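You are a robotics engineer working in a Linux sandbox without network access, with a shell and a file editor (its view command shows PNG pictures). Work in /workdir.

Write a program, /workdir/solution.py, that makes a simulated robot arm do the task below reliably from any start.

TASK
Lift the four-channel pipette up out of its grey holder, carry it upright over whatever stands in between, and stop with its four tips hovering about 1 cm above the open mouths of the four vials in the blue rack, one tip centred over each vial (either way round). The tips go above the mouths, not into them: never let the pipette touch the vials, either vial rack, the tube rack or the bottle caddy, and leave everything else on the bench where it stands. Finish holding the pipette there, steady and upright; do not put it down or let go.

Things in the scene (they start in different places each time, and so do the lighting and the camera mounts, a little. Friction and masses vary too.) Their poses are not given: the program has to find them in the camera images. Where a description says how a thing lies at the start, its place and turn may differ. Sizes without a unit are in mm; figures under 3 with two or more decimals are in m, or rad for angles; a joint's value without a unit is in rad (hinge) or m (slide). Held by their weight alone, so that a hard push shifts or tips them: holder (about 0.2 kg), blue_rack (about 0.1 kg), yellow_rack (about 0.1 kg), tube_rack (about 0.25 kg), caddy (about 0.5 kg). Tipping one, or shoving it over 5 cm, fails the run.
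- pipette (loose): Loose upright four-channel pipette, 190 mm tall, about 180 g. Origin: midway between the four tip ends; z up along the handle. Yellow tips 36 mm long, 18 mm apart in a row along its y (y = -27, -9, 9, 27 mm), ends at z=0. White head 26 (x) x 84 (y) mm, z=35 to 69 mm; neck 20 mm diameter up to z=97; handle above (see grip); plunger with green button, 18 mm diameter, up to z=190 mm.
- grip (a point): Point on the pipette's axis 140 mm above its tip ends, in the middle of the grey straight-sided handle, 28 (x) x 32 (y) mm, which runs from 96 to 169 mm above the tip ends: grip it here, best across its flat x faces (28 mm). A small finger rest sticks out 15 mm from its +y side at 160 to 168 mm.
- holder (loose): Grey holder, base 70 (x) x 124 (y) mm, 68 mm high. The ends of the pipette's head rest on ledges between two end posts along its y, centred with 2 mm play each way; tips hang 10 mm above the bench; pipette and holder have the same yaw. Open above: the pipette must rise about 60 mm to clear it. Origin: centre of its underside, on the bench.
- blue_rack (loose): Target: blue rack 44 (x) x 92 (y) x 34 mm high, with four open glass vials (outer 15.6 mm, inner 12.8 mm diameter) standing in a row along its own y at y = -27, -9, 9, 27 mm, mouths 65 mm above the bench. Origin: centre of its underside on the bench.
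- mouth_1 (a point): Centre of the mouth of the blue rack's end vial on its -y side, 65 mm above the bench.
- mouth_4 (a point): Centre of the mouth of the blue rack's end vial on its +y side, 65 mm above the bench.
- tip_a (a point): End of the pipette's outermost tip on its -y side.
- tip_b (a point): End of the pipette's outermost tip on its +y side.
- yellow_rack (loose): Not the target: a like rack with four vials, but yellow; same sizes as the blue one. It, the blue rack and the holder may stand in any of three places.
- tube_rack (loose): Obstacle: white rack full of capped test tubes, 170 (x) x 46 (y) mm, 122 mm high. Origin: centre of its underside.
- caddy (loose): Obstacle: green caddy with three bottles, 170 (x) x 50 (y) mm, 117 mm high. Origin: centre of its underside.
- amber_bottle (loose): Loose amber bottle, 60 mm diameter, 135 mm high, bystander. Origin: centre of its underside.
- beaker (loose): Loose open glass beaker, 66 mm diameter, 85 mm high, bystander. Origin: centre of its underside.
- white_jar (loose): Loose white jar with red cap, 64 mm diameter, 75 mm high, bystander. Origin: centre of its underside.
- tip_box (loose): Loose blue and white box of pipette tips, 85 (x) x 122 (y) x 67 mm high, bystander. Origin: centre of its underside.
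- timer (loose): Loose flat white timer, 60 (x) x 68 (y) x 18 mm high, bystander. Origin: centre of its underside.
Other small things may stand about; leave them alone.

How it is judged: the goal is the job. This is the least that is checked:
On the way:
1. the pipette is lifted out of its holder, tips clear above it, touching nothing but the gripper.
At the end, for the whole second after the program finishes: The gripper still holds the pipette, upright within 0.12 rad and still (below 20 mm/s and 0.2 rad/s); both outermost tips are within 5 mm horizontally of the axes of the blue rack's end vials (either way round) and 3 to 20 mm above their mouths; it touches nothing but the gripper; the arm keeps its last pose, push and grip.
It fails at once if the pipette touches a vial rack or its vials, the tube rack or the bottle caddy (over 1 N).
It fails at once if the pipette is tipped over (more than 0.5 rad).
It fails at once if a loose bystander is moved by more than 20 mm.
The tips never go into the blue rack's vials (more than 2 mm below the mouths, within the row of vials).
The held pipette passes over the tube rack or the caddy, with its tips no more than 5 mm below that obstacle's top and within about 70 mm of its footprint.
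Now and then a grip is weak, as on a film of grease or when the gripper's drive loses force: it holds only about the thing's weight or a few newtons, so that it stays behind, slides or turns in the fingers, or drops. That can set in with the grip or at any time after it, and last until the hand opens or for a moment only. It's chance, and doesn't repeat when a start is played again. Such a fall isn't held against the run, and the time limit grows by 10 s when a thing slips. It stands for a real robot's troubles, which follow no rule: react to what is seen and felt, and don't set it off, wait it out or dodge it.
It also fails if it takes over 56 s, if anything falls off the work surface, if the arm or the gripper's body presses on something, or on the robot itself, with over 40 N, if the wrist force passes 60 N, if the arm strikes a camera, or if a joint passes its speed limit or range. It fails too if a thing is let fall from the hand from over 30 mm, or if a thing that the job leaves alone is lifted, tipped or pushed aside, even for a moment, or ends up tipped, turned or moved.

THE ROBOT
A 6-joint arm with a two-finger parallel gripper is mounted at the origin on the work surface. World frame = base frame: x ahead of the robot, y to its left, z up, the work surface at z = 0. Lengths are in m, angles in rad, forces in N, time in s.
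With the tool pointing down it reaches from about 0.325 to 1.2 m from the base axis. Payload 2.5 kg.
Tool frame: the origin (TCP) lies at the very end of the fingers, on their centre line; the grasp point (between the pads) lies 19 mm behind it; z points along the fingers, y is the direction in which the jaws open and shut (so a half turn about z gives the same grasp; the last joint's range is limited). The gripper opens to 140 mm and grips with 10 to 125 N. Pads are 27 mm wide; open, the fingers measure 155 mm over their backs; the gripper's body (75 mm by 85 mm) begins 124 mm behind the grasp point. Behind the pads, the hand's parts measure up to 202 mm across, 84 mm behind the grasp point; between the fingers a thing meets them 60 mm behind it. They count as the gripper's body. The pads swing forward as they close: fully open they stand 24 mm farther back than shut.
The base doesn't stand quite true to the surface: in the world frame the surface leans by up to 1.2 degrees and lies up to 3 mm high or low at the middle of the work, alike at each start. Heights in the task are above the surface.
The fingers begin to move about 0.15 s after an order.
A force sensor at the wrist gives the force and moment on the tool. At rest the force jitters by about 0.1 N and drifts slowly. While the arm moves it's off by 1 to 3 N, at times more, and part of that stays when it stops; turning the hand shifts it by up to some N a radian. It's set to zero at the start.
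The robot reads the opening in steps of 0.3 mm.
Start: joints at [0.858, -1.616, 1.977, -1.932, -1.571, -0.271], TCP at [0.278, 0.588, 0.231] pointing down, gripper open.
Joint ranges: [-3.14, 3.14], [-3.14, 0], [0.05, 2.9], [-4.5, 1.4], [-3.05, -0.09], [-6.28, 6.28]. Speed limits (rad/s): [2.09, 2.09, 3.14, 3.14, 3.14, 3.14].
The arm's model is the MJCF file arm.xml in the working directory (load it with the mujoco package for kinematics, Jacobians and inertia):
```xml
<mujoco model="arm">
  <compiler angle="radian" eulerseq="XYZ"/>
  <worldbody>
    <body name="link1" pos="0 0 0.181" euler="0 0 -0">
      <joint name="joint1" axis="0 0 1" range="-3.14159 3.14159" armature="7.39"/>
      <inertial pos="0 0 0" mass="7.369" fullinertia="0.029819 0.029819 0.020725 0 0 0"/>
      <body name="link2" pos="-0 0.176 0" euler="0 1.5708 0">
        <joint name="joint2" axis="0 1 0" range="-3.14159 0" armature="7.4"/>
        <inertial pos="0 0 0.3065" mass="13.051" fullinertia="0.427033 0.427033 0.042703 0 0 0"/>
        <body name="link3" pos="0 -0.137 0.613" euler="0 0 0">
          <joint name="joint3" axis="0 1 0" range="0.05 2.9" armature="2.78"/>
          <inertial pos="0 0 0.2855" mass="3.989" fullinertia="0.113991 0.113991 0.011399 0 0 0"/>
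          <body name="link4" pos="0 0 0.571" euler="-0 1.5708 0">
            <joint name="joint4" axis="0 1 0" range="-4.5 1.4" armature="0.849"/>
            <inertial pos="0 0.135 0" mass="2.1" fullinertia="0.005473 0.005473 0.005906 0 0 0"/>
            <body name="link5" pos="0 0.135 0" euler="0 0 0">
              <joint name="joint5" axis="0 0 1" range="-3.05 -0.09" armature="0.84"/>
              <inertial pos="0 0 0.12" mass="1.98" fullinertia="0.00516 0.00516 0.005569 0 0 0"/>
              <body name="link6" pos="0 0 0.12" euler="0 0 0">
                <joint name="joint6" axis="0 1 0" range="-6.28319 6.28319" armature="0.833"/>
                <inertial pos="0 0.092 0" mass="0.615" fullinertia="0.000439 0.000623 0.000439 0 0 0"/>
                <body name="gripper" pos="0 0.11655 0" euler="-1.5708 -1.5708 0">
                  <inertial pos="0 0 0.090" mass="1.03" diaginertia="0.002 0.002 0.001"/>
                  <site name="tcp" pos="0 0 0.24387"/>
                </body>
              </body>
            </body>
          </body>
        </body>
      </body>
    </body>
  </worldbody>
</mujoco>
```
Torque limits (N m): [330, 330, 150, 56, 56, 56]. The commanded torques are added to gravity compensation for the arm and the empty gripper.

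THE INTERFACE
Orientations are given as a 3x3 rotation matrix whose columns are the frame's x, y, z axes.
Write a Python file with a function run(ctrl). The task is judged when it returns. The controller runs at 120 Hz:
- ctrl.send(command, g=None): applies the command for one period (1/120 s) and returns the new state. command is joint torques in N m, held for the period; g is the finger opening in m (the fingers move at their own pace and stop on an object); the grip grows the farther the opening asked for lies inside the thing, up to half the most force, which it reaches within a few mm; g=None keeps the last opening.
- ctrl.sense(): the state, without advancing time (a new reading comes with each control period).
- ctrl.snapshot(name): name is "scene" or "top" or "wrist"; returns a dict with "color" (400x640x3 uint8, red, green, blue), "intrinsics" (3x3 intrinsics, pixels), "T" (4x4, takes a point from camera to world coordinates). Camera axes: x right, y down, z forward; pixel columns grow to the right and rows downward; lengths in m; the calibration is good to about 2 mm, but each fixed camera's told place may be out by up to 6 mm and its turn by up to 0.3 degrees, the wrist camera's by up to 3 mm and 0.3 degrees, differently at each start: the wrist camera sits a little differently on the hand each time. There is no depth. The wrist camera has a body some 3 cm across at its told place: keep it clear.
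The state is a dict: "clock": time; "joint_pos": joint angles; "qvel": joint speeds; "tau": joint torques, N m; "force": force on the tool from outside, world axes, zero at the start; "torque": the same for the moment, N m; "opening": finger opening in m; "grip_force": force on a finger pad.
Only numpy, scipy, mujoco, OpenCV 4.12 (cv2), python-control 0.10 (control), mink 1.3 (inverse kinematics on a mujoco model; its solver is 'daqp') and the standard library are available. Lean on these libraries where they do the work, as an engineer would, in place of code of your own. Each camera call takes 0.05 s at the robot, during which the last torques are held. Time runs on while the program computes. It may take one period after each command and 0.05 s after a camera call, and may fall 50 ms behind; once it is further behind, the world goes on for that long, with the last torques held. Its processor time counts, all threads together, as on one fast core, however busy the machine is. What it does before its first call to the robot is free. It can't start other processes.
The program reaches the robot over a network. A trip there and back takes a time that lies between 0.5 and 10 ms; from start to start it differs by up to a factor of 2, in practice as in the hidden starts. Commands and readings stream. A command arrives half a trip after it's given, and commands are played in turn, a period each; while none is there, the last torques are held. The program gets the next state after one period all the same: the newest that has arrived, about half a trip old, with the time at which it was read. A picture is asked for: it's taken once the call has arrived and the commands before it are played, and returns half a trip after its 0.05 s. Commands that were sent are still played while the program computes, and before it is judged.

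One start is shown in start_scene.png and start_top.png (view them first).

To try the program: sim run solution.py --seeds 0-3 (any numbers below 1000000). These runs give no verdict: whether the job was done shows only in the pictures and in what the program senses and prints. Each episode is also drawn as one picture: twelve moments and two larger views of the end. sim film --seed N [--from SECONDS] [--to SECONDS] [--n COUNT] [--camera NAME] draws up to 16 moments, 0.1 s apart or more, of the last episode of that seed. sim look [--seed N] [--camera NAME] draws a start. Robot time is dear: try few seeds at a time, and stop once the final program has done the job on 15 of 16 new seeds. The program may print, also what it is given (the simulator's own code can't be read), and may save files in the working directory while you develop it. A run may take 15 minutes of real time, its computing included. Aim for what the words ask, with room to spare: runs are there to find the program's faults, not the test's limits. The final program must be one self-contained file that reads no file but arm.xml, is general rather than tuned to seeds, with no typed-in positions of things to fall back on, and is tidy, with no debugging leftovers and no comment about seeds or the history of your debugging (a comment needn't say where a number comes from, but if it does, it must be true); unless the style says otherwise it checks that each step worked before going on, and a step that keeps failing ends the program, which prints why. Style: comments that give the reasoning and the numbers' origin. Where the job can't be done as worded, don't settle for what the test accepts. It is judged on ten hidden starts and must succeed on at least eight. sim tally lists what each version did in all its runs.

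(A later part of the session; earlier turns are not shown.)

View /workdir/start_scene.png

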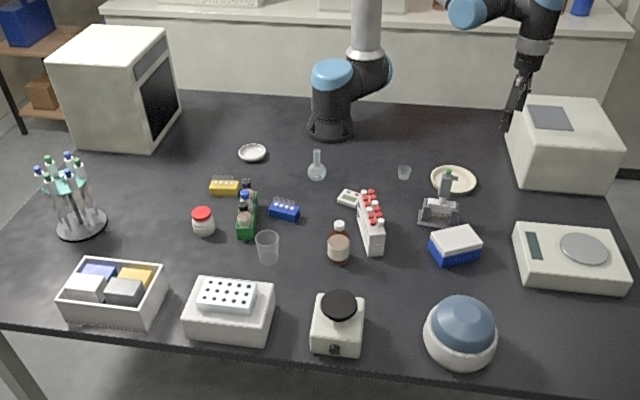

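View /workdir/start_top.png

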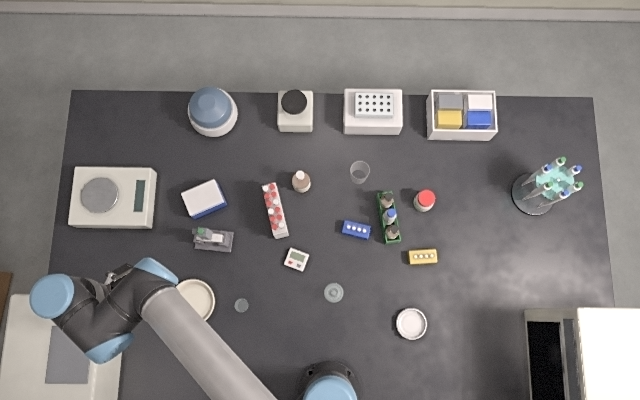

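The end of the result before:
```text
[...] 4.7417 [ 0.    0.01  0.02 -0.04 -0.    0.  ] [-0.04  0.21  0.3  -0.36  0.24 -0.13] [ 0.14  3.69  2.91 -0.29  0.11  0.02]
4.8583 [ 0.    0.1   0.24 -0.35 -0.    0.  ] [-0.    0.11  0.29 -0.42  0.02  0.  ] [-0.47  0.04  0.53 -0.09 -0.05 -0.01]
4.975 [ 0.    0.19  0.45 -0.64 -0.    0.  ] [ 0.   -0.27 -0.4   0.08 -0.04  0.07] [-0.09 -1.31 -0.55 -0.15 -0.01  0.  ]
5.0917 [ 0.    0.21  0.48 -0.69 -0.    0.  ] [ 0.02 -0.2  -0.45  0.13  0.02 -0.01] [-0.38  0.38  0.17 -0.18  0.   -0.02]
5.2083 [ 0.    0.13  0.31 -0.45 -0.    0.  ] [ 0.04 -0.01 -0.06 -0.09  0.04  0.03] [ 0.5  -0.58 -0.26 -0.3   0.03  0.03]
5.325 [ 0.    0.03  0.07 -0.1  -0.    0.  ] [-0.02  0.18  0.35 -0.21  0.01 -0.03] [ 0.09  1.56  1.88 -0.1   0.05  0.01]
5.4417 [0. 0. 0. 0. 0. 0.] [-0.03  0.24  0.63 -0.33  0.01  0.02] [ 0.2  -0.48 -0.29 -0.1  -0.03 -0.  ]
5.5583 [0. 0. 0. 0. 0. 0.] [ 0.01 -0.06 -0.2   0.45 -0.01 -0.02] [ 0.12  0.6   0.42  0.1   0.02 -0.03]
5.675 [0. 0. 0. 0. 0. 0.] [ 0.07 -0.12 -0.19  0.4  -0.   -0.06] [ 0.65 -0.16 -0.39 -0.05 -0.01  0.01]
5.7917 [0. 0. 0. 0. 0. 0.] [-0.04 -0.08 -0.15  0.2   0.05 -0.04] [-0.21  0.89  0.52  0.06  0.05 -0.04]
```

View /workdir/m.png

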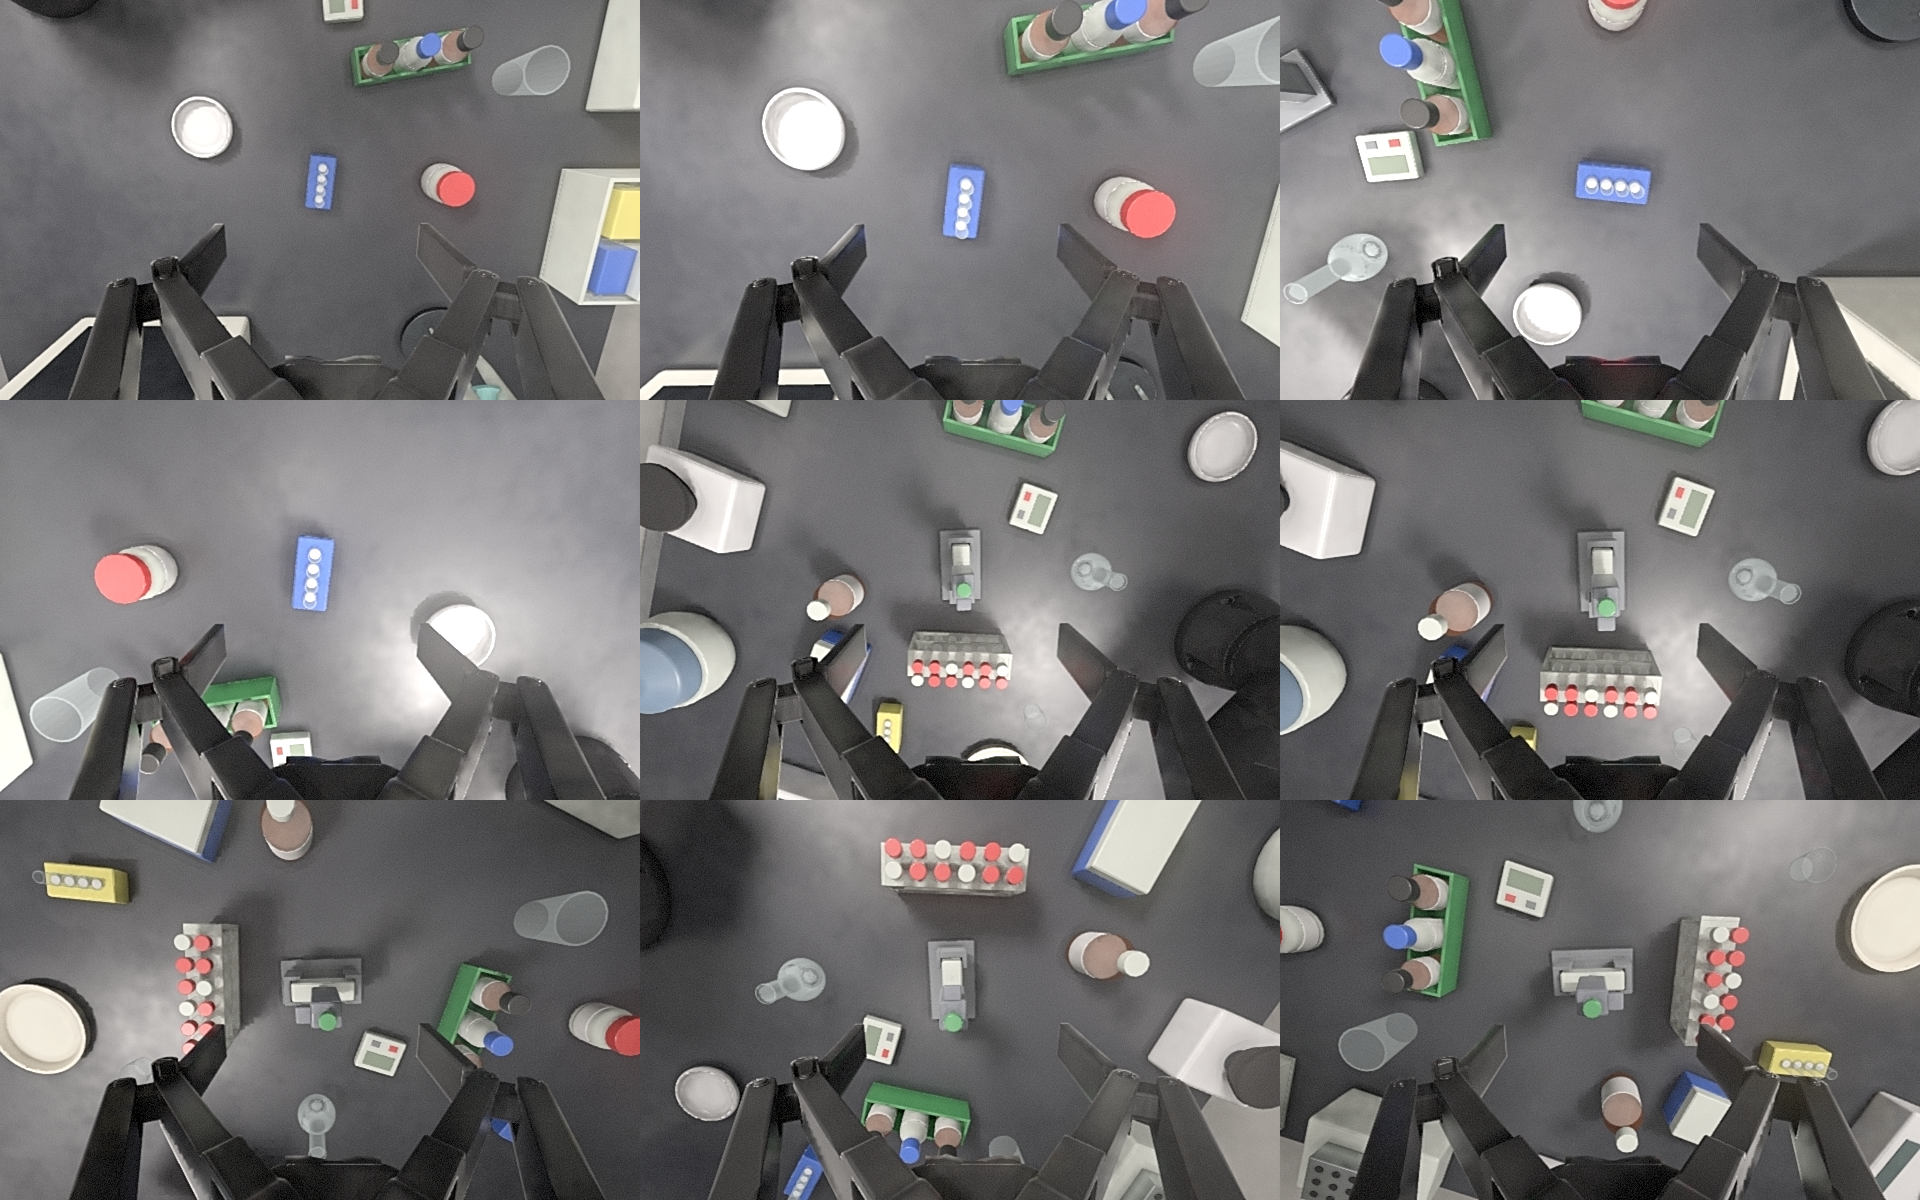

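```bash
cd /workdir; python -c "
import cv2,numpy as np,pickle
V,L=pickle.load(open('d/v1.pkl','rb'))
im=[cv2.resize(v['color'][125:245,265:385,::-1],None,fx=4.5,fy=4.5,interpolation=cv2.INTER_CUBIC) for v in V]
cv2.imwrite('m.png',np.vstack([np.hstack(im[i:i+3]) for i in (0,3,6)]))"
```

View /workdir/m.png

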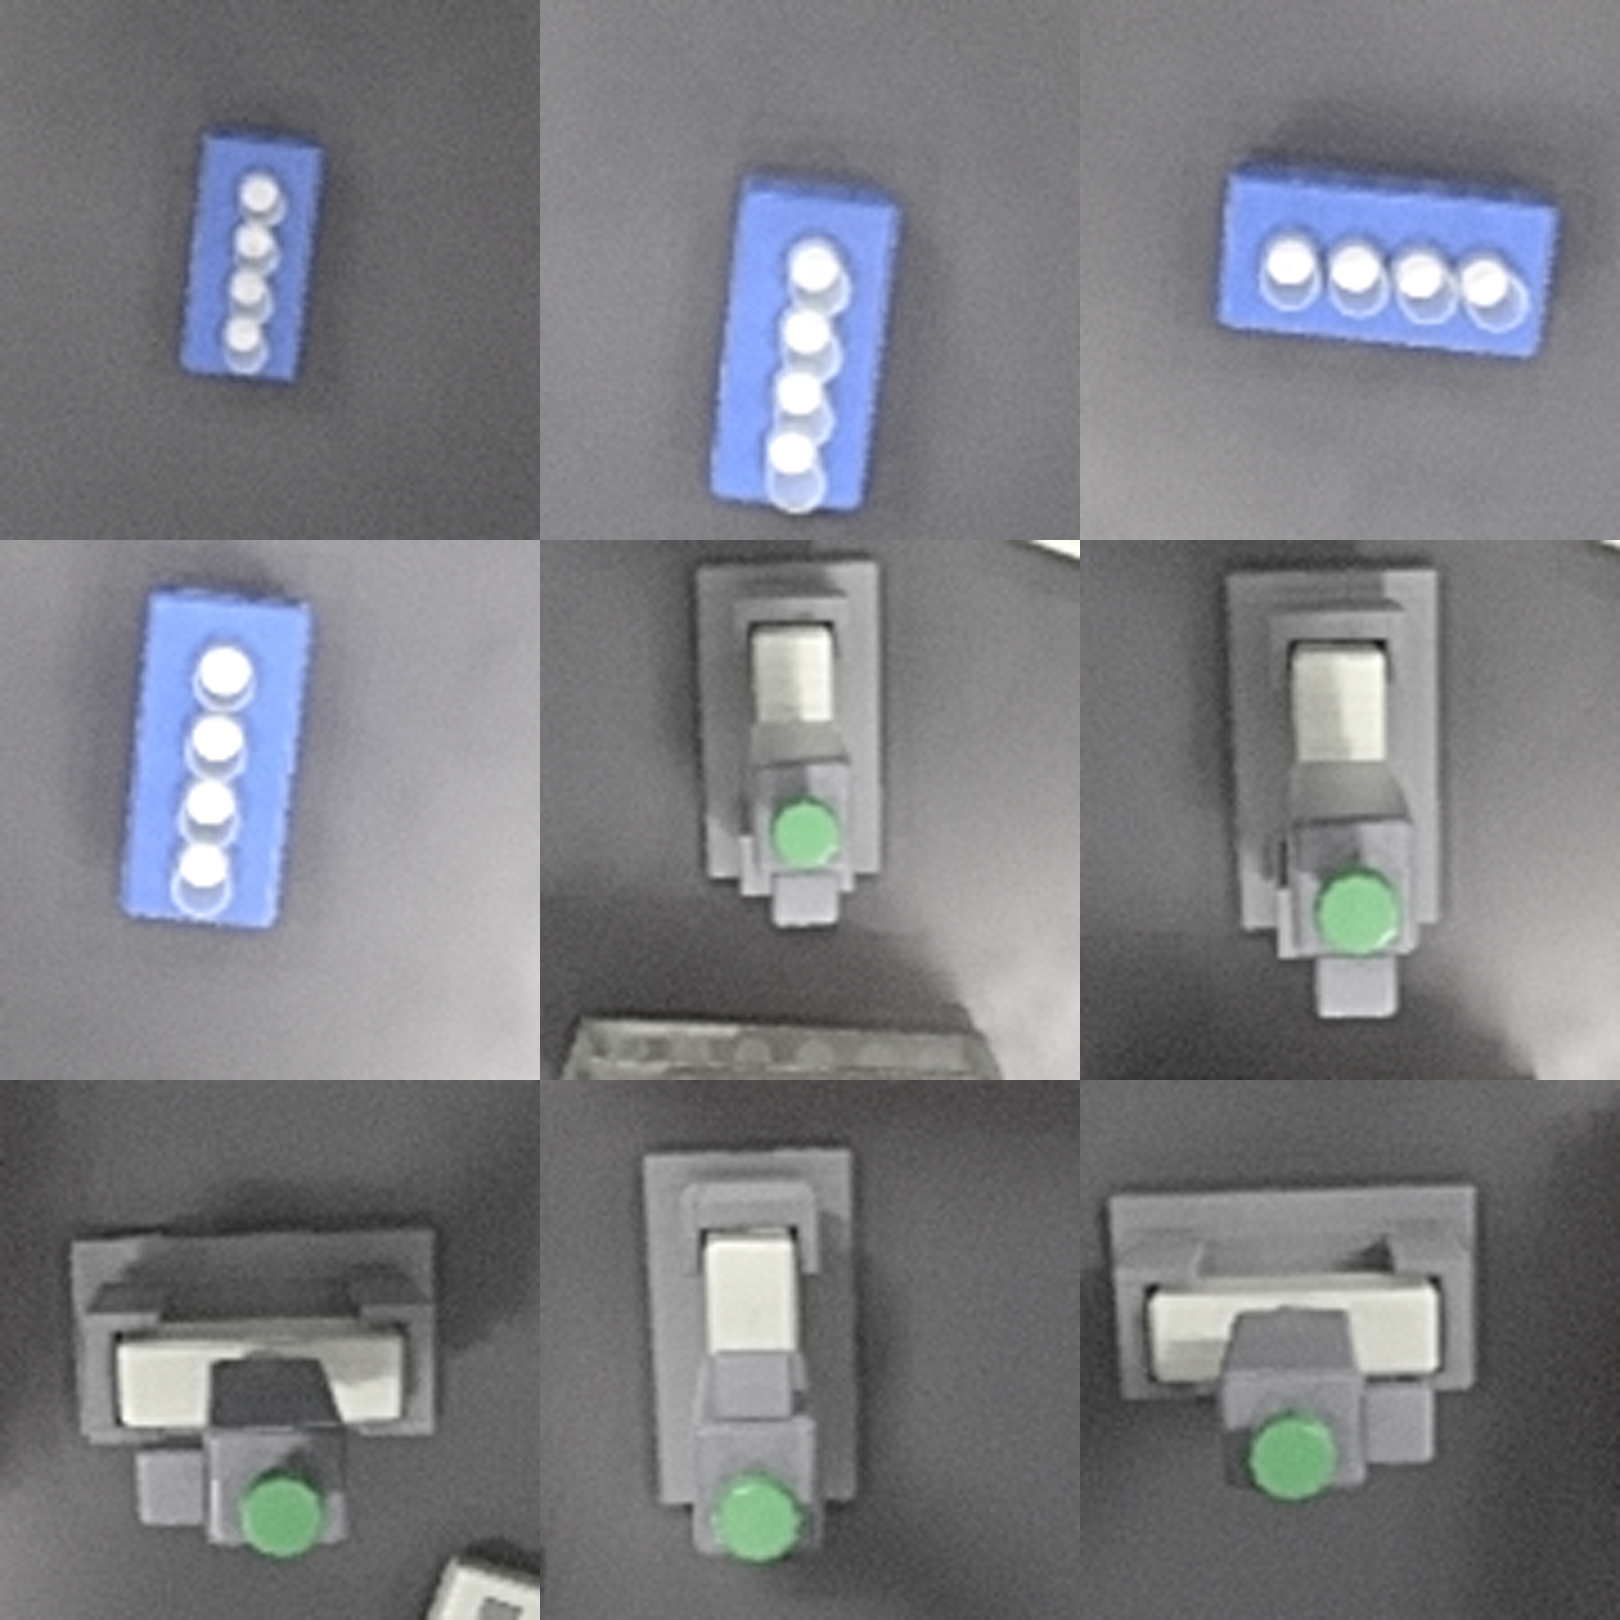

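```bash
cd /workdir; cat > solution.py <<'E'
"""Lift the four-channel pipette from its holder and hover it over the blue rack's vials."""
import time
from types import SimpleNamespace

import cv2
import mink
import mujoco
import numpy as np
from scipy.interpolate import CubicSpline
from scipy.ndimage import gaussian_filter1d, map_coordinates
from scipy.optimize import least_squares
from scipy.spatial.transform import Rotation, Slerp

cv2.setNumThreads(1)  # all threads are charged for, so more of them gain nothing

# Sizes from the task description, in m. Heights on the pipette count from its tip ends.
DT = 1 / 120
VIAL_Y = np.array([-0.027, -0.009, 0.009, 0.027])
VIAL_BORE = 0.0128
RACK_SIZE = np.array([0.044, 0.092])
RACK_TOP = 0.034
MOUTH_Z = 0.065
HOVER = 0.010
SEATED_Z = 0.010                      # tip ends above the bench, in the holder
HEAD_HALF = np.array([0.013, 0.042])
HEAD_TOP = 0.069
HANDLE_WIDTH = 0.028
GRIP_Z = 0.140
BUTTON_DIAMETER = 0.018
BUTTON_Z = 0.187
PAD_SETBACK = 0.019                   # grasp point behind the TCP
OBSTACLE_LENGTH = 0.170
SPEED_LIMIT = np.array([2.09, 2.09, 3.14, 3.14, 3.14, 3.14])

TRAVEL_Z = 0.27
LOOK_Z = 0.23
RACK_LOOK_Z = 0.19
CARRY_Z = 0.17
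APPROACH_OPENING = 0.06


class Failure(Exception):
    """A step did not work; the message says why."""


# ---------------------------------------------------------------- geometry

def pose(position=(0, 0, 0), rotvec=(0, 0, 0)):
    T = np.eye(4)
    T[:3, :3] = cv2.Rodrigues(np.array(rotvec, float))[0]
    T[:3, 3] = position
    return T


def raised(z):
    return pose((0, 0, z))


def turned(angle):
    return pose(rotvec=(0, 0, angle))


def apply(T, points):
    return np.asarray(points) @ T[:3, :3].T + T[:3, 3]


def yaw_of(T):
    return np.arctan2(T[1, 0], T[0, 0])


def pointing_down(xy, z, yaw):
    return pose((*xy, z), (0, 0, yaw)) @ pose(rotvec=(np.pi, 0, 0))


def nearest_half_turn(angle, reference):
    """The angle that equals `angle` up to half turns and lies nearest to `reference`."""
    return reference + (angle - reference + np.pi / 2) % np.pi - np.pi / 2


# The tool in the pipette's frame when gripping: from above, jaws across the flat x faces.
GRASP = pointing_down((0, 0), GRIP_Z - PAD_SETBACK, np.pi / 2)


class View:
    """A picture, with the pose of its camera in some frame (the world's to begin with)."""

    def __init__(self, rgb, K, T):
        self.rgb, self.K, self.T = rgb, K, T

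    def seen_from(self, frame, mount_error=np.eye(4)):
        return View(self.rgb, self.K, np.linalg.solve(frame, self.T @ mount_error))

    def project(self, points):
        p = (np.asarray(points) - self.T[:3, 3]) @ self.T[:3, :3] @ self.K.T
        return p[..., :2] / p[..., 2:]

    def on_plane(self, pixels, z):
        """x and y of the points at height z that show at `pixels`."""
        slopes = (np.asarray(pixels) - self.K[:2, 2]) / np.diag(self.K)[:2]
        rays = slopes @ self.T[:3, :2].T + self.T[:3, 2]
        return self.T[:2, 3] + rays[..., :2] * (z - self.T[2, 3]) / rays[..., 2:]

    def plan(self, z, half, step):
        """The plane at height z as a map, 2 * half + 1 cells square: x across, y down."""
        to_plane = np.array([[step, 0, -half * step], [0, step, -half * step],
                             [0, 0, z], [0, 0, 1]])
        H = self.K @ np.linalg.inv(self.T)[:3] @ to_plane
        return cv2.warpPerspective(self.rgb, H, (2 * half + 1,) * 2,
                                   flags=cv2.INTER_LINEAR | cv2.WARP_INVERSE_MAP
                                   ).astype(np.float32)


# ---------------------------------------------------------------- finding things

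RED, GREEN, BLUE = range(3)


def dominance(rgb, channel):
    """How far one colour exceeds both others, as a share of it, so that shade matters little."""
    planes = list(cv2.split(rgb))
    own = planes.pop(channel).astype(np.float32)
    return (own - np.maximum(*planes)) / (own + 20)  # the 20 quiets noise in dark pixels


def blobs(mask, least):
    """Pixel coordinates of each connected region of at least `least` pixels."""
    _, labels, stats, _ = cv2.connectedComponentsWithStats(mask.astype(np.uint8))
    return [np.argwhere(labels[y:y + h, x:x + w] == i)[:, ::-1] + (x, y)
            for i, (x, y, w, h, area) in enumerate(stats) if i and area >= least]


def rectangle(points):
    """Centre, (width, length) and lengthwise direction of the box around planar points."""
    corners = cv2.boxPoints(cv2.minAreaRect((points * 1000).astype(np.float32))) / 1000
    sides = sorted(np.diff(corners[:3], axis=0).astype(float), key=np.linalg.norm)
    size = np.linalg.norm(sides, axis=1)
    return SimpleNamespace(centre=corners.mean(0).astype(float), size=size,
                           axis=sides[1] / size[1])


def match(image, template):
    """Best correlation, and where it lies from the image's centre, in fractions of a cell."""
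    scores = cv2.matchTemplate(image, template.astype(np.float32), cv2.TM_CCOEFF_NORMED)
    _, best, _, (x, y) = cv2.minMaxLoc(scores)
    place = np.array([refine_peak(scores[y], x), refine_peak(scores[:, x], y)])
    return best, place - (np.array(scores.shape[::-1]) - 1) / 2


def refine_peak(values, i):
    """Vertex of the parabola through a maximum and its neighbours."""
    if not 0 < i < len(values) - 1:
        return float(i)
    a, b, c = values[i - 1:i + 2]
    return i + 0.5 * (c - a) / max(2 * b - a - c, 1e-9)


def grid(half_x, half_y, step):
    return np.meshgrid(np.arange(-half_x, half_x + 1) * step,
                       np.arange(-half_y, half_y + 1) * step)


def rack_candidates(top):
    """Places (x, y, yaw) that look like the blue rack from above, likeliest first."""
    x, y = grid(14, 26, 0.002)
    template = (abs(x) < RACK_SIZE[0] / 2) & (abs(y) < RACK_SIZE[1] / 2)
    template &= np.hypot(x[..., None], y[..., None] - VIAL_Y).min(-1) > VIAL_BORE / 2
    template = cv2.GaussianBlur(template.astype(np.float32), (0, 0), 1.5)
    found = []
    for pixels in blobs(dominance(top.rgb, BLUE) > 0.18, 60):
        box = rectangle(top.on_plane(pixels, RACK_TOP))
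        if not 0.5 < box.size[1] / RACK_SIZE[1] < 2:
            continue
        yaw = np.arctan2(box.axis[1], box.axis[0]) - np.pi / 2
        plan = top.seen_from(pose((*box.centre, 0), (0, 0, yaw))).plan(RACK_TOP, 36, 0.002)
        found.append((match(dominance(plan, BLUE), template)[0], (*box.centre, yaw)))
    return [place for score, place in sorted(found, reverse=True) if score > 0.4]


def button_candidates(top, scene):
    """Places (x, y) of green spots that could be the seated pipette's button, likeliest first."""
    def spots(view):
        boxes = [rectangle(view.on_plane(pixels, SEATED_Z + BUTTON_Z))
                 for pixels in blobs(dominance(view.rgb, GREEN) > 0.08, 8)]
        return [box.centre for box in boxes if box.size[1] < 3.5 * BUTTON_DIAMETER]

    above, aslant = spots(top), spots(scene)
    found = []
    for spot in above:
        miss = min([np.linalg.norm(spot - other) for other in aslant] + [0.05])
        neighbours = sum(np.linalg.norm(spot - other) < 0.13 for other in above) - 1
        found.append((miss + 0.005 * neighbours, tuple(spot)))
    return [np.array(spot) for _, spot in sorted(found)]


def find_obstacles(top):
    """Footprints of the tube rack (by its red caps) and the caddy (by its green walls)."""
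    found = []
    for channel, level, z in ((RED, 0.25, 0.12), (GREEN, 0.08, 0.04)):
        mask = dominance(top.rgb, channel) > level
        joined = cv2.dilate(mask.astype(np.uint8), np.ones((7, 7)))
        boxes = [rectangle(top.on_plane(p[mask[p[:, 1], p[:, 0]]], z)) for p in blobs(joined, 300)]
        misfits = [np.linalg.norm(box.size - (0.048, OBSTACLE_LENGTH)) for box in boxes]
        if boxes and min(misfits) < 0.06:
            found.append(boxes[np.argmin(misfits)])
    return found


def find_discs(view):
    """Pixels of the four pale discs where the vials meet the rack. `view` is in the rack's frame."""
    step = 0.001
    x, y = grid(18, 42, step)
    row = np.hypot(x[..., None], y[..., None] - VIAL_Y).min(-1) < VIAL_BORE / 2
    trials = [(*match(view.seen_from(turned(a)).plan(RACK_TOP, 70, step)[..., RED], row), a)
              for a in np.linspace(-0.24, 0.24, 7)]
    score, shift, angle = max(trials, key=lambda trial: trial[0])
    view = view.seen_from(turned(angle) @ pose((*shift * step, 0)))
    if score < 0.55 or np.median(dominance(view.plan(RACK_TOP, 20, step), BLUE)) < 0.1:
        return None
    step = 0.0005
    disc = np.hypot(*grid(17, 17, step)) < VIAL_BORE / 2
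    pixels = []
    for y in VIAL_Y:
        local = view.seen_from(pose((0, y, 0)))
        _, shift = match(local.plan(RACK_TOP, 23, step)[..., RED] ** 3, disc)
        pixels.append(local.project((*shift * step, RACK_TOP)))
    return np.array(pixels)


def find_button(view, reach):
    """Centre and diameter, in pixels, of the green button. `view` is in the pipette's frame."""
    expected = view.project((0, 0, BUTTON_Z))
    scale = view.K[0, 0] / np.linalg.norm(view.T[:3, 3] - (0, 0, BUTTON_Z))
    half = (reach + BUTTON_DIAMETER) * scale
    low, high = (np.maximum(expected + side * half, 0).astype(int) for side in (-1, 1))
    window = view.rgb[low[1]:high[1], low[0]:high[0]]
    if not window.size:
        return None
    green = cv2.GaussianBlur(dominance(window, GREEN), (0, 0), 1)
    found = []
    for pixels in blobs(green > 0.06, 30):
        values = green[pixels[:, 1], pixels[:, 0]]
        cover = np.clip((values / np.percentile(values, 75) - 0.3) / 0.4, 0, 1)
        centre = np.average(pixels, axis=0, weights=cover)
        diameter = 2 * np.sqrt(cover.sum() / np.pi)
        round_enough = np.linalg.norm(pixels[cover > 0.5] - centre, axis=1).max() < 0.75 * diameter
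        if round_enough and 0.65 < diameter / (BUTTON_DIAMETER * scale) < 1.4:
            found.append(np.r_[centre + low, diameter])
    return min(found, key=lambda spot: np.linalg.norm(spot[:2] - expected), default=None)


def find_head(view, pause):
    """Pose of the white head in the view's frame, whose z axis is roughly the pipette's."""
    step = 0.001
    x, y = grid(19, 48, step)
    template = ((abs(x) < HEAD_HALF[0]) & (abs(y) < HEAD_HALF[1])).astype(np.float32)
    beside_handle = abs(y) > 0.018
    template = (template - template[beside_handle].mean()) * beside_handle
    trials = []
    for angle in np.radians(np.arange(-90, 90, 3)):
        plan = view.seen_from(turned(angle)).plan(HEAD_TOP, 54, step)[:, 29:-29].min(-1)
        _, score, _, place = cv2.minMaxLoc(cv2.matchTemplate(plan, template, cv2.TM_CCORR))
        trials.append((score, angle, place))
        pause()
    _, angle, place = max(trials)
    return turned(angle) @ pose((*(np.array(place) - 6) * step, 0))


def find_head_edge(view, axis, side, along, reach):
    """Pixel where the head's white top gives way to something darker, or None."""
    step = 0.00025
    across = np.arange(-reach, reach + step / 2, step)
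    points = np.full((len(across), 7, 3), HEAD_TOP)
    points[..., axis] = side * (HEAD_HALF[axis] + across[:, None])
    points[..., 1 - axis] = along + np.linspace(-0.003, 0.003, 7)
    pixels = view.project(points)
    profile = map_coordinates(view.rgb[..., GREEN], (pixels[..., 1], pixels[..., 0]),
                              order=1, output=float).mean(1)
    fall = -gaussian_filter1d(profile, 2.5, order=1, mode="nearest") * 0.001 / step
    i = int(np.argmax(fall))
    if fall[i] < 8 or not 2 < i < len(fall) - 3:
        return None
    return pixels[i, 3] + (refine_peak(fall, i) - i) * (pixels[i + 1, 3] - pixels[i, 3])


def find_head_outline(view):
    """Rows (u, v, axis, side) for points on the edges of the head's top."""
    camera = view.T[:3, 3]
    heights = np.linspace(0.096, 0.169, 12)
    found = []
    for axis, places in ((0, (-0.035, -0.028, -0.021, 0.021, 0.028, 0.035)), (1, (-0.006, 0, 0.006))):
        for side in (-1, 1):
            if axis == 0 and side * camera[0] > 0.03:
                continue
            for along in places:
                point = np.full(3, HEAD_TOP)
                point[axis], point[1 - axis] = side * HEAD_HALF[axis], along
                sight = point + np.outer((heights - HEAD_TOP) / (camera[2] - HEAD_TOP), camera - point)
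                hidden = (abs(sight[:, 0]) < 0.017) & (abs(sight[:, 1]) < np.where(heights > 0.155, 0.034, 0.020))
                pixel = None if hidden.any() else find_head_edge(view, axis, side, along, 0.004)
                if pixel is not None:
                    found.append((*pixel, axis, side))
    return np.reshape(found, (-1, 4))


class Survey:
    """One least-squares fit of everything the wrist camera has seen."""

    MOUNT, BENCH, RACK, PIPETTE, BIAS = (slice(0, 6), slice(6, 9), slice(9, 12), slice(12, 15), slice(15, 18))
    SPREAD = np.array([0.002] * 3 + [0.0035] * 3 + [0.01, 0.012, 0.012] + [1.0] * 6 + [0.001] * 3)
    PIXEL_NOISE = 0.3

    def __init__(self, pause):
        self.pause = pause
        self.x = np.zeros(len(self.SPREAD))
        self.rack_views, self.pipette_views = [], []

    def unpack(self, x=None):
        x = self.x if x is None else x
        height, roll, pitch = x[self.BENCH]
        bench = pose((0, 0, height), (roll, pitch, 0))
        rack, pipette = x[self.RACK], x[self.PIPETTE]
        return SimpleNamespace(
            mount=pose(*x[self.MOUNT].reshape(2, 3)), bench=bench,
            rack=bench @ pose((*rack[:2], 0), (0, 0, rack[2])),
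            pipette=bench @ pose((*pipette[:2], SEATED_Z), (0, 0, pipette[2])))

    def pixel_errors(self, x):
        self.pause()
        scene = self.unpack(x)
        disc_rise, *growth = x[self.BIAS]
        discs = [(0, y, RACK_TOP + disc_rise) for y in VIAL_Y]
        errors = [(view.seen_from(scene.rack, scene.mount).project(discs) - pixels).ravel()
                  for view, pixels in self.rack_views]
        for view, button, outline in self.pipette_views:
            view = view.seen_from(scene.pipette, scene.mount)
            errors.append(view.project((0, 0, BUTTON_Z)) - button[:2])
            axis, side = outline[:, 2].astype(int), outline[:, 3]
            seen = view.on_plane(outline[:, :2], HEAD_TOP)[np.arange(len(axis)), axis]
            scale = view.K[0, 0] / (view.T[2, 3] - HEAD_TOP)
            errors.append(0.5 * scale * (side * seen - (HEAD_HALF + growth)[axis]))
        return np.concatenate(errors)

    def fit(self):
        """Refit; returns the root mean square error in pixels."""
        centre = np.where(self.SPREAD < 1, 0, self.x)

        def residuals(x):
            return np.r_[self.pixel_errors(x) / self.PIXEL_NOISE, (x - centre) / self.SPREAD]

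        self.x = least_squares(residuals, self.x, loss="soft_l1", f_scale=2, x_scale="jac",
                               ftol=1e-4, max_nfev=30).x
        return np.sqrt(np.mean(self.pixel_errors(self.x) ** 2))


# ---------------------------------------------------------------- moving the arm

class Arm:
    """Computed-torque control along smooth tool paths."""

    BANDWIDTH = 20.0

    def __init__(self, ctrl):
        self.model = mujoco.MjModel.from_xml_path("arm.xml")
        self.model.opt.gravity[:] = 0  # the robot compensates for gravity itself
        self.data = mujoco.MjData(self.model)
        self.kinematics = mink.Configuration(self.model)
        self.task = mink.FrameTask("tcp", "site", position_cost=1.0, orientation_cost=0.3)
        self.limits = [mink.ConfigurationLimit(self.model, min_distance_from_limits=0.03)]
        self.ctrl = ctrl
        self.state = ctrl.sense()
        self.q = np.array(self.state["joint_pos"])
        self.integral, self.mean_feedback, self.feedforward = np.zeros((3, 6))
        self.opening = None
        self.last_sent = time.process_time()

    def tool(self, q=None):
        self.kinematics.update(self.q if q is None else q)
        return self.kinematics.get_transform_frame_to_world("tcp", "site").as_matrix()

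    def solve(self, target, q):
        self.kinematics.update(q)
        self.task.set_target(mink.SE3.from_matrix(target))
        for _ in range(30):
            self.pause()
            if np.abs(self.task.compute_error(self.kinematics)).max() < 1e-6:
                return self.kinematics.q
            velocity = mink.solve_ik(self.kinematics, [self.task], 1.0, "daqp", limits=self.limits)
            self.kinematics.integrate_inplace(velocity, 1.0)
        raise Failure(f"the arm cannot reach {np.round(target[:3, 3], 3)}")

    def send(self, torque):
        self.state = self.ctrl.send(torque, self.opening)
        self.last_sent = time.process_time()

    def step(self, q, velocity=0.0, acceleration=0.0):
        self.q = q
        self.data.qpos[:], self.data.qvel[:], self.data.qacc[:] = q, velocity, acceleration
        mujoco.mj_inverse(self.model, self.data)
        self.feedforward = self.data.qfrc_inverse.copy()
        w, error = self.BANDWIDTH, q - self.state["joint_pos"]
        self.integral += 0.2 * w ** 3 * error * DT
        feedback = np.zeros(6)
        mujoco.mj_mulM(self.model, self.data, feedback,
                       w * w * error + 1.6 * w * (velocity - self.state["qvel"]) + self.integral)
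        self.mean_feedback += 0.15 * (feedback - self.mean_feedback)
        self.send(self.feedforward + feedback)

    def pause(self):
        """Keep the resting arm under control during a computation; call it often."""
        if time.process_time() - self.last_sent > 0.6 * DT:
            self.step(self.q)

    def hold(self, seconds):
        """Stand still; returns the mean wrist force."""
        forces = []
        for _ in range(round(seconds / DT)):
            self.step(self.q)
            forces.append(self.state["force"])
        return np.mean(forces, axis=0)

    def look(self, camera="wrist"):
        self.send(self.feedforward + self.mean_feedback)
        shot = self.ctrl.snapshot(camera)
        self.state = self.ctrl.sense()
        return View(shot["color"], np.array(shot["intrinsics"]), np.array(shot["T"]))

    def move(self, target, via=(), speed=0.6, acceleration=1.5, stop_if=None):
        """Move the tool to `target`; returns False if `stop_if()` cut the move short."""
        start = self.tool()
        points = np.array([start[:3, 3], *via, target[:3, 3]])
        distance = np.r_[0, np.cumsum(np.linalg.norm(np.diff(points, axis=0), axis=1) + 1e-9)]
        position = CubicSpline(distance / distance[-1], points, bc_type="natural")
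        turn = Slerp([0, 1], Rotation.from_matrix([start[:3, :3], target[:3, :3]]))
        knots = np.linspace(0, 1, 5 + int(distance[-1] / 0.06))
        joints = [self.q]
        for s in knots[1:]:
            joints.append(self.solve(pose(position(s), turn(s).as_rotvec()), joints[-1]))
        path = CubicSpline(knots, joints)
        # A minimum-jerk move of length L in time T peaks at 1.875 L/T and 5.77 L/T^2.
        sweep = np.abs(path(knots, 1)).max(0)
        duration = max(0.3, 1.875 * distance[-1] / speed, np.sqrt(5.77 * distance[-1] / acceleration),
                       1.875 * (sweep / (0.75 * SPEED_LIMIT)).max(), np.sqrt(5.77 * sweep.max() / 8))
        profile = np.polynomial.Polynomial([0, 0, 0, 10, -15, 6])
        slope, bend = profile.deriv(), profile.deriv(2)
        phase, rate, braking, clock = 0.0, 1 / duration, 0.0, self.state["clock"]
        while phase < 1 and rate > 0:
            if not braking and stop_if and stop_if():
                braking = rate / max(0.05, slope(phase) * rate * distance[-1] / 2.0)
            elapsed, clock = self.state["clock"] - clock, self.state["clock"]
            rate = max(0.0, rate - braking * elapsed)
            phase = min(1.0, phase + rate * elapsed)
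            s, ds = profile(phase), slope(phase) * rate
            dds = bend(phase) * rate ** 2 - slope(phase) * braking
            self.step(path(s), path(s, 1) * ds, path(s, 2) * ds ** 2 + path(s, 1) * dds)
        self.step(self.q)
        return not braking

    def set_fingers(self, opening):
        """Order an opening and wait until the fingers have stopped."""
        self.opening = opening
        self.hold(0.25)
        for _ in range(30):
            before = self.state["opening"]
            self.hold(0.1)
            if abs(self.state["opening"] - before) < 0.0005:
                break


# ---------------------------------------------------------------- the job

class Job:
    def __init__(self, ctrl):
        self.arm = Arm(ctrl)
        self.survey = Survey(self.arm.pause)

    def look_from(self, xy, z, yaw):
        self.arm.move(pointing_down(xy, z, yaw))
        self.arm.hold(0.15)
        return self.arm.look()

    def rise(self):
        tool = self.arm.tool()
        if tool[2, 3] < TRAVEL_Z - 0.001:
            self.arm.move(tool @ raised(tool[2, 3] - TRAVEL_Z))

    def half_circle(self, yaw):
        """Three hand yaws a quarter turn apart, turning the last joint towards mid-range."""
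        first = nearest_half_turn(yaw, yaw_of(self.arm.tool()))
        return first + np.copysign(np.pi / 2, self.arm.q[5]) * np.arange(3)

    def add_rack_view(self, view):
        scene = self.survey.unpack()
        discs = find_discs(view.seen_from(scene.rack, scene.mount))
        if discs is None:
            return False
        self.survey.rack_views.append((view, discs))
        return self.survey.fit() < 1

    def survey_rack(self, place):
        survey = self.survey
        survey.x[:], survey.rack_views = 0, []
        survey.x[survey.RACK] = place
        self.rise()
        yaw = nearest_half_turn(place[2], yaw_of(self.arm.tool()))
        if not self.add_rack_view(self.look_from(place[:2], TRAVEL_Z, yaw)):
            return False
        rack = survey.unpack().rack
        return sum(self.add_rack_view(self.look_from(rack[:2, 3], RACK_LOOK_Z, yaw))
                   for yaw in self.half_circle(yaw_of(rack))) >= 2

    def add_pipette_view(self, view):
        scene = self.survey.unpack()
        local = view.seen_from(scene.pipette, scene.mount)
        button = find_button(local, 0.015)
        if not self.survey.pipette_views:
            head = find_head(local, self.arm.pause)
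            self.survey.x[self.survey.PIPETTE][2] += yaw_of(head)
            local = local.seen_from(head)
        outline = find_head_outline(local)
        if button is None or len(outline) < 4:
            return False
        self.survey.pipette_views.append((view, button, outline))
        return self.survey.fit() < 1

    def survey_pipette(self, xy):
        survey = self.survey
        survey.pipette_views = []
        self.rise()
        view = self.look_from(xy, TRAVEL_Z, yaw_of(self.arm.tool()))
        scene = survey.unpack()
        button = find_button(view.seen_from(pose((*xy, SEATED_Z)), scene.mount), 0.04)
        if button is None:
            return False
        xy = view.seen_from(scene.bench, scene.mount).on_plane(button[:2], SEATED_Z + BUTTON_Z)
        survey.x[survey.PIPETTE] = (*xy, 0)
        if not self.add_pipette_view(view):
            return False
        pipette = survey.unpack().pipette
        return sum(self.add_pipette_view(self.look_from(pipette[:2, 3], LOOK_Z, yaw))
                   for yaw in self.half_circle(yaw_of(pipette @ GRASP))) >= 2

    def nearer_way_round(self, frame, grasp):
        return max((frame, frame @ turned(np.pi)), key=lambda T: (T @ grasp)[:3, 0] @ self.arm.tool()[:3, 0])

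    def run(self):
        arm = self.arm
        top, side = arm.look("top"), arm.look("scene")
        racks = rack_candidates(top)
        arm.hold(0.05)
        buttons = button_candidates(top, side)
        arm.hold(0.05)
        obstacles = find_obstacles(top)
        print(np.round(racks,3), np.round(buttons,3), obstacles)
        if not any(self.survey_rack(place) for place in racks[:3]):
            raise Failure("no rack")
        if not any(self.survey_pipette(xy) for xy in buttons[:3]):
            raise Failure("no pipette")
        print(arm.state['clock'], self.survey.fit(), np.round(self.survey.x*1000,1))
        scene = self.survey.unpack()
        seat = self.nearer_way_round(scene.pipette, GRASP)
        arm.opening = APPROACH_OPENING
        arm.move(seat @ raised(0.09) @ GRASP)
        arm.set_fingers(APPROACH_OPENING)
        arm.move(seat @ GRASP, speed=0.15)
        arm.hold(0.1); arm.look()
        arm.set_fingers(0.015)
        arm.hold(0.1); arm.look()
        last=[0]
        def watch():
            if arm.state['clock']>last[0]+.25:
                arm.look(); last[0]=arm.state['clock']
        arm.move(seat @ raised(CARRY_Z - SEATED_Z) @ GRASP, speed=0.15, stop_if=watch)
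        goal = self.nearer_way_round(scene.rack, GRASP)
        arm.move(goal @ raised(CARRY_Z) @ GRASP, speed=0.4, acceleration=.6, stop_if=watch)
        arm.move(goal @ raised(MOUTH_Z + HOVER) @ GRASP, speed=0.15, stop_if=watch)
        arm.hold(.5)


def run(ctrl):
    try:
        Job(ctrl).run()
    except Failure as failure:
        print(f"Stopped: {failure}")
E
cat > rec.py <<'E'

_run = run
class _Rec:
    def __init__(s,c): s.c=c; s.S=[]; s.P=[]
    def sense(s): return s.c.sense()
    def send(s,u,g=None):
        st=s.c.send(u,g); s.S.append((st,g)); return st
    def snapshot(s,n):
        v=s.c.snapshot(n); s.P.append((n,s.c.sense(),v)); return v
_jobs=[]
_init=Job.__init__
def _i(self,c): _jobs.append(self); _init(self,c)
Job.__init__=_i
def run(ctrl):
    import pickle
    r=_Rec(ctrl)
    try: _run(r)
    finally:
        j=_jobs[-1]
        for n in('wrist','scene','top'): j.arm.look(n); j.arm.hold(.1)
        sv=j.survey; f=f'd/r{time.time_ns()//1000%10**10}.pkl'
        D=dict(S=np.array([np.r_[s['clock'],s['joint_pos'],s['force'],s['torque'],s['opening'],s['grip_force'],-1 if g is None else g] for s,g in list(r.S) if not j.arm.pause()]),P=r.P,x=sv.x,
          rv=[(v.T,p) for v,p in sv.rack_views],pv=[(v.T,b,o) for v,b,o in sv.pipette_views])
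        print(f,'rms',np.sqrt(np.mean(sv.pixel_errors(sv.x)**2)).round(2) if sv.rack_views else None,' '.join(f'{a:.1f}' for a in sv.x*1e3))
        j.arm.send(j.arm.mean_feedback)
        pickle.dump(D,open(f,'wb')); j.arm.hold(.4)
E
cat solution.py rec.py > dev.py; sim run dev.py --seeds 0-1
```

```text
seed 0: stopped at 4.00 s: the force at the wrist passed 60 N (4.0 s)
  peaks (forces smoothed over 0.04 s; joint_speed as a share of its limit): {'wrist_N': 64.16, 'joint_speed': 0.48}
  printed:
    [[ 0.922 -0.513 -0.02 ]
     [ 0.697  0.024 -2.859]
     [ 0.608  0.419 -2.028]] [[ 0.47  -0.357]
     [ 0.649 -0.763]
     [ 0.473 -0.17 ]
     [ 0.647 -0.67 ]
     [ 0.726 -0.716]] [namespace(centre=array([0.44421041, 0.18192218]), size=array([0.04244144, 0.14438438]), axis=array([0.9351895, 0.3541477])), namespace(centre=array([ 0.51304042, -0.15831034]), size=array([0.06826932, 0.18260472]), axis=array([0.94170128, 0.33645013]))]
seed 1: stopped at 4.04 s: the force at the wrist passed 60 N (4.04 s)
  peaks (forces smoothed over 0.04 s; joint_speed as a share of its limit): {'wrist_N': 64.61, 'joint_speed': 0.48}
  printed:
    [[ 0.913 -0.5   -0.038]
     [ 0.609  0.337 -3.064]
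     [ 0.411 -0.342 -0.035]] [[ 0.517  0.08 ]
     [ 0.718 -0.702]
     [ 0.639 -0.655]
     [ 0.499 -0.156]
     [ 0.554 -0.149]
     [ 0.64  -0.748]] [namespace(centre=array([0.45984742, 0.22272956]), size=array([0.04108313, 0.14565311]), axis=array([0.93770021, 0.34744542])), namespace(centre=array([ 0.54528952, -0.1472825 ]), size=array([0.06592356, 0.18562782]), axis=array([0.98645063, 0.16405839]))]
seed 0 drawn, picture: /workdir/pics/film_5_0.png
seed 1 drawn, picture: /workdir/pics/film_5_1.png
2 run
```

View /workdir/pics/film_5_1.png

```bash
cd /workdir; ls d; grep -n "def rise" -A4 solution.py
```

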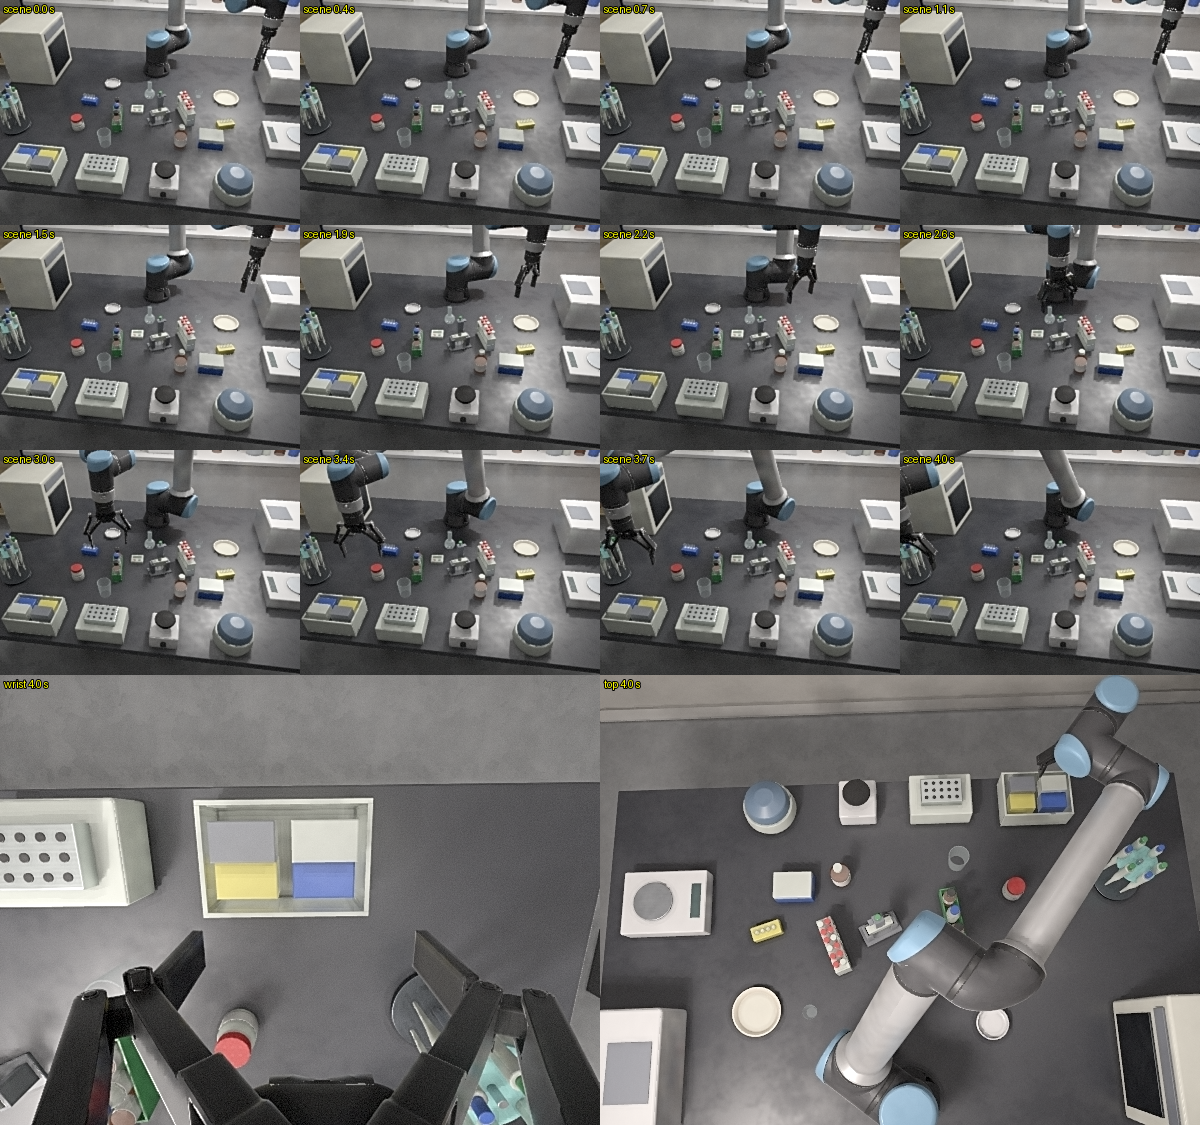

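```text
s1799215676992705332.pkl
s1799215677751676735.pkl
v1.pkl
481:    def rise(self):
482-        tool = self.arm.tool()
483-        if tool[2, 3] < TRAVEL_Z - 0.001:
484-            self.arm.move(tool @ raised(tool[2, 3] - TRAVEL_Z))
485-
```

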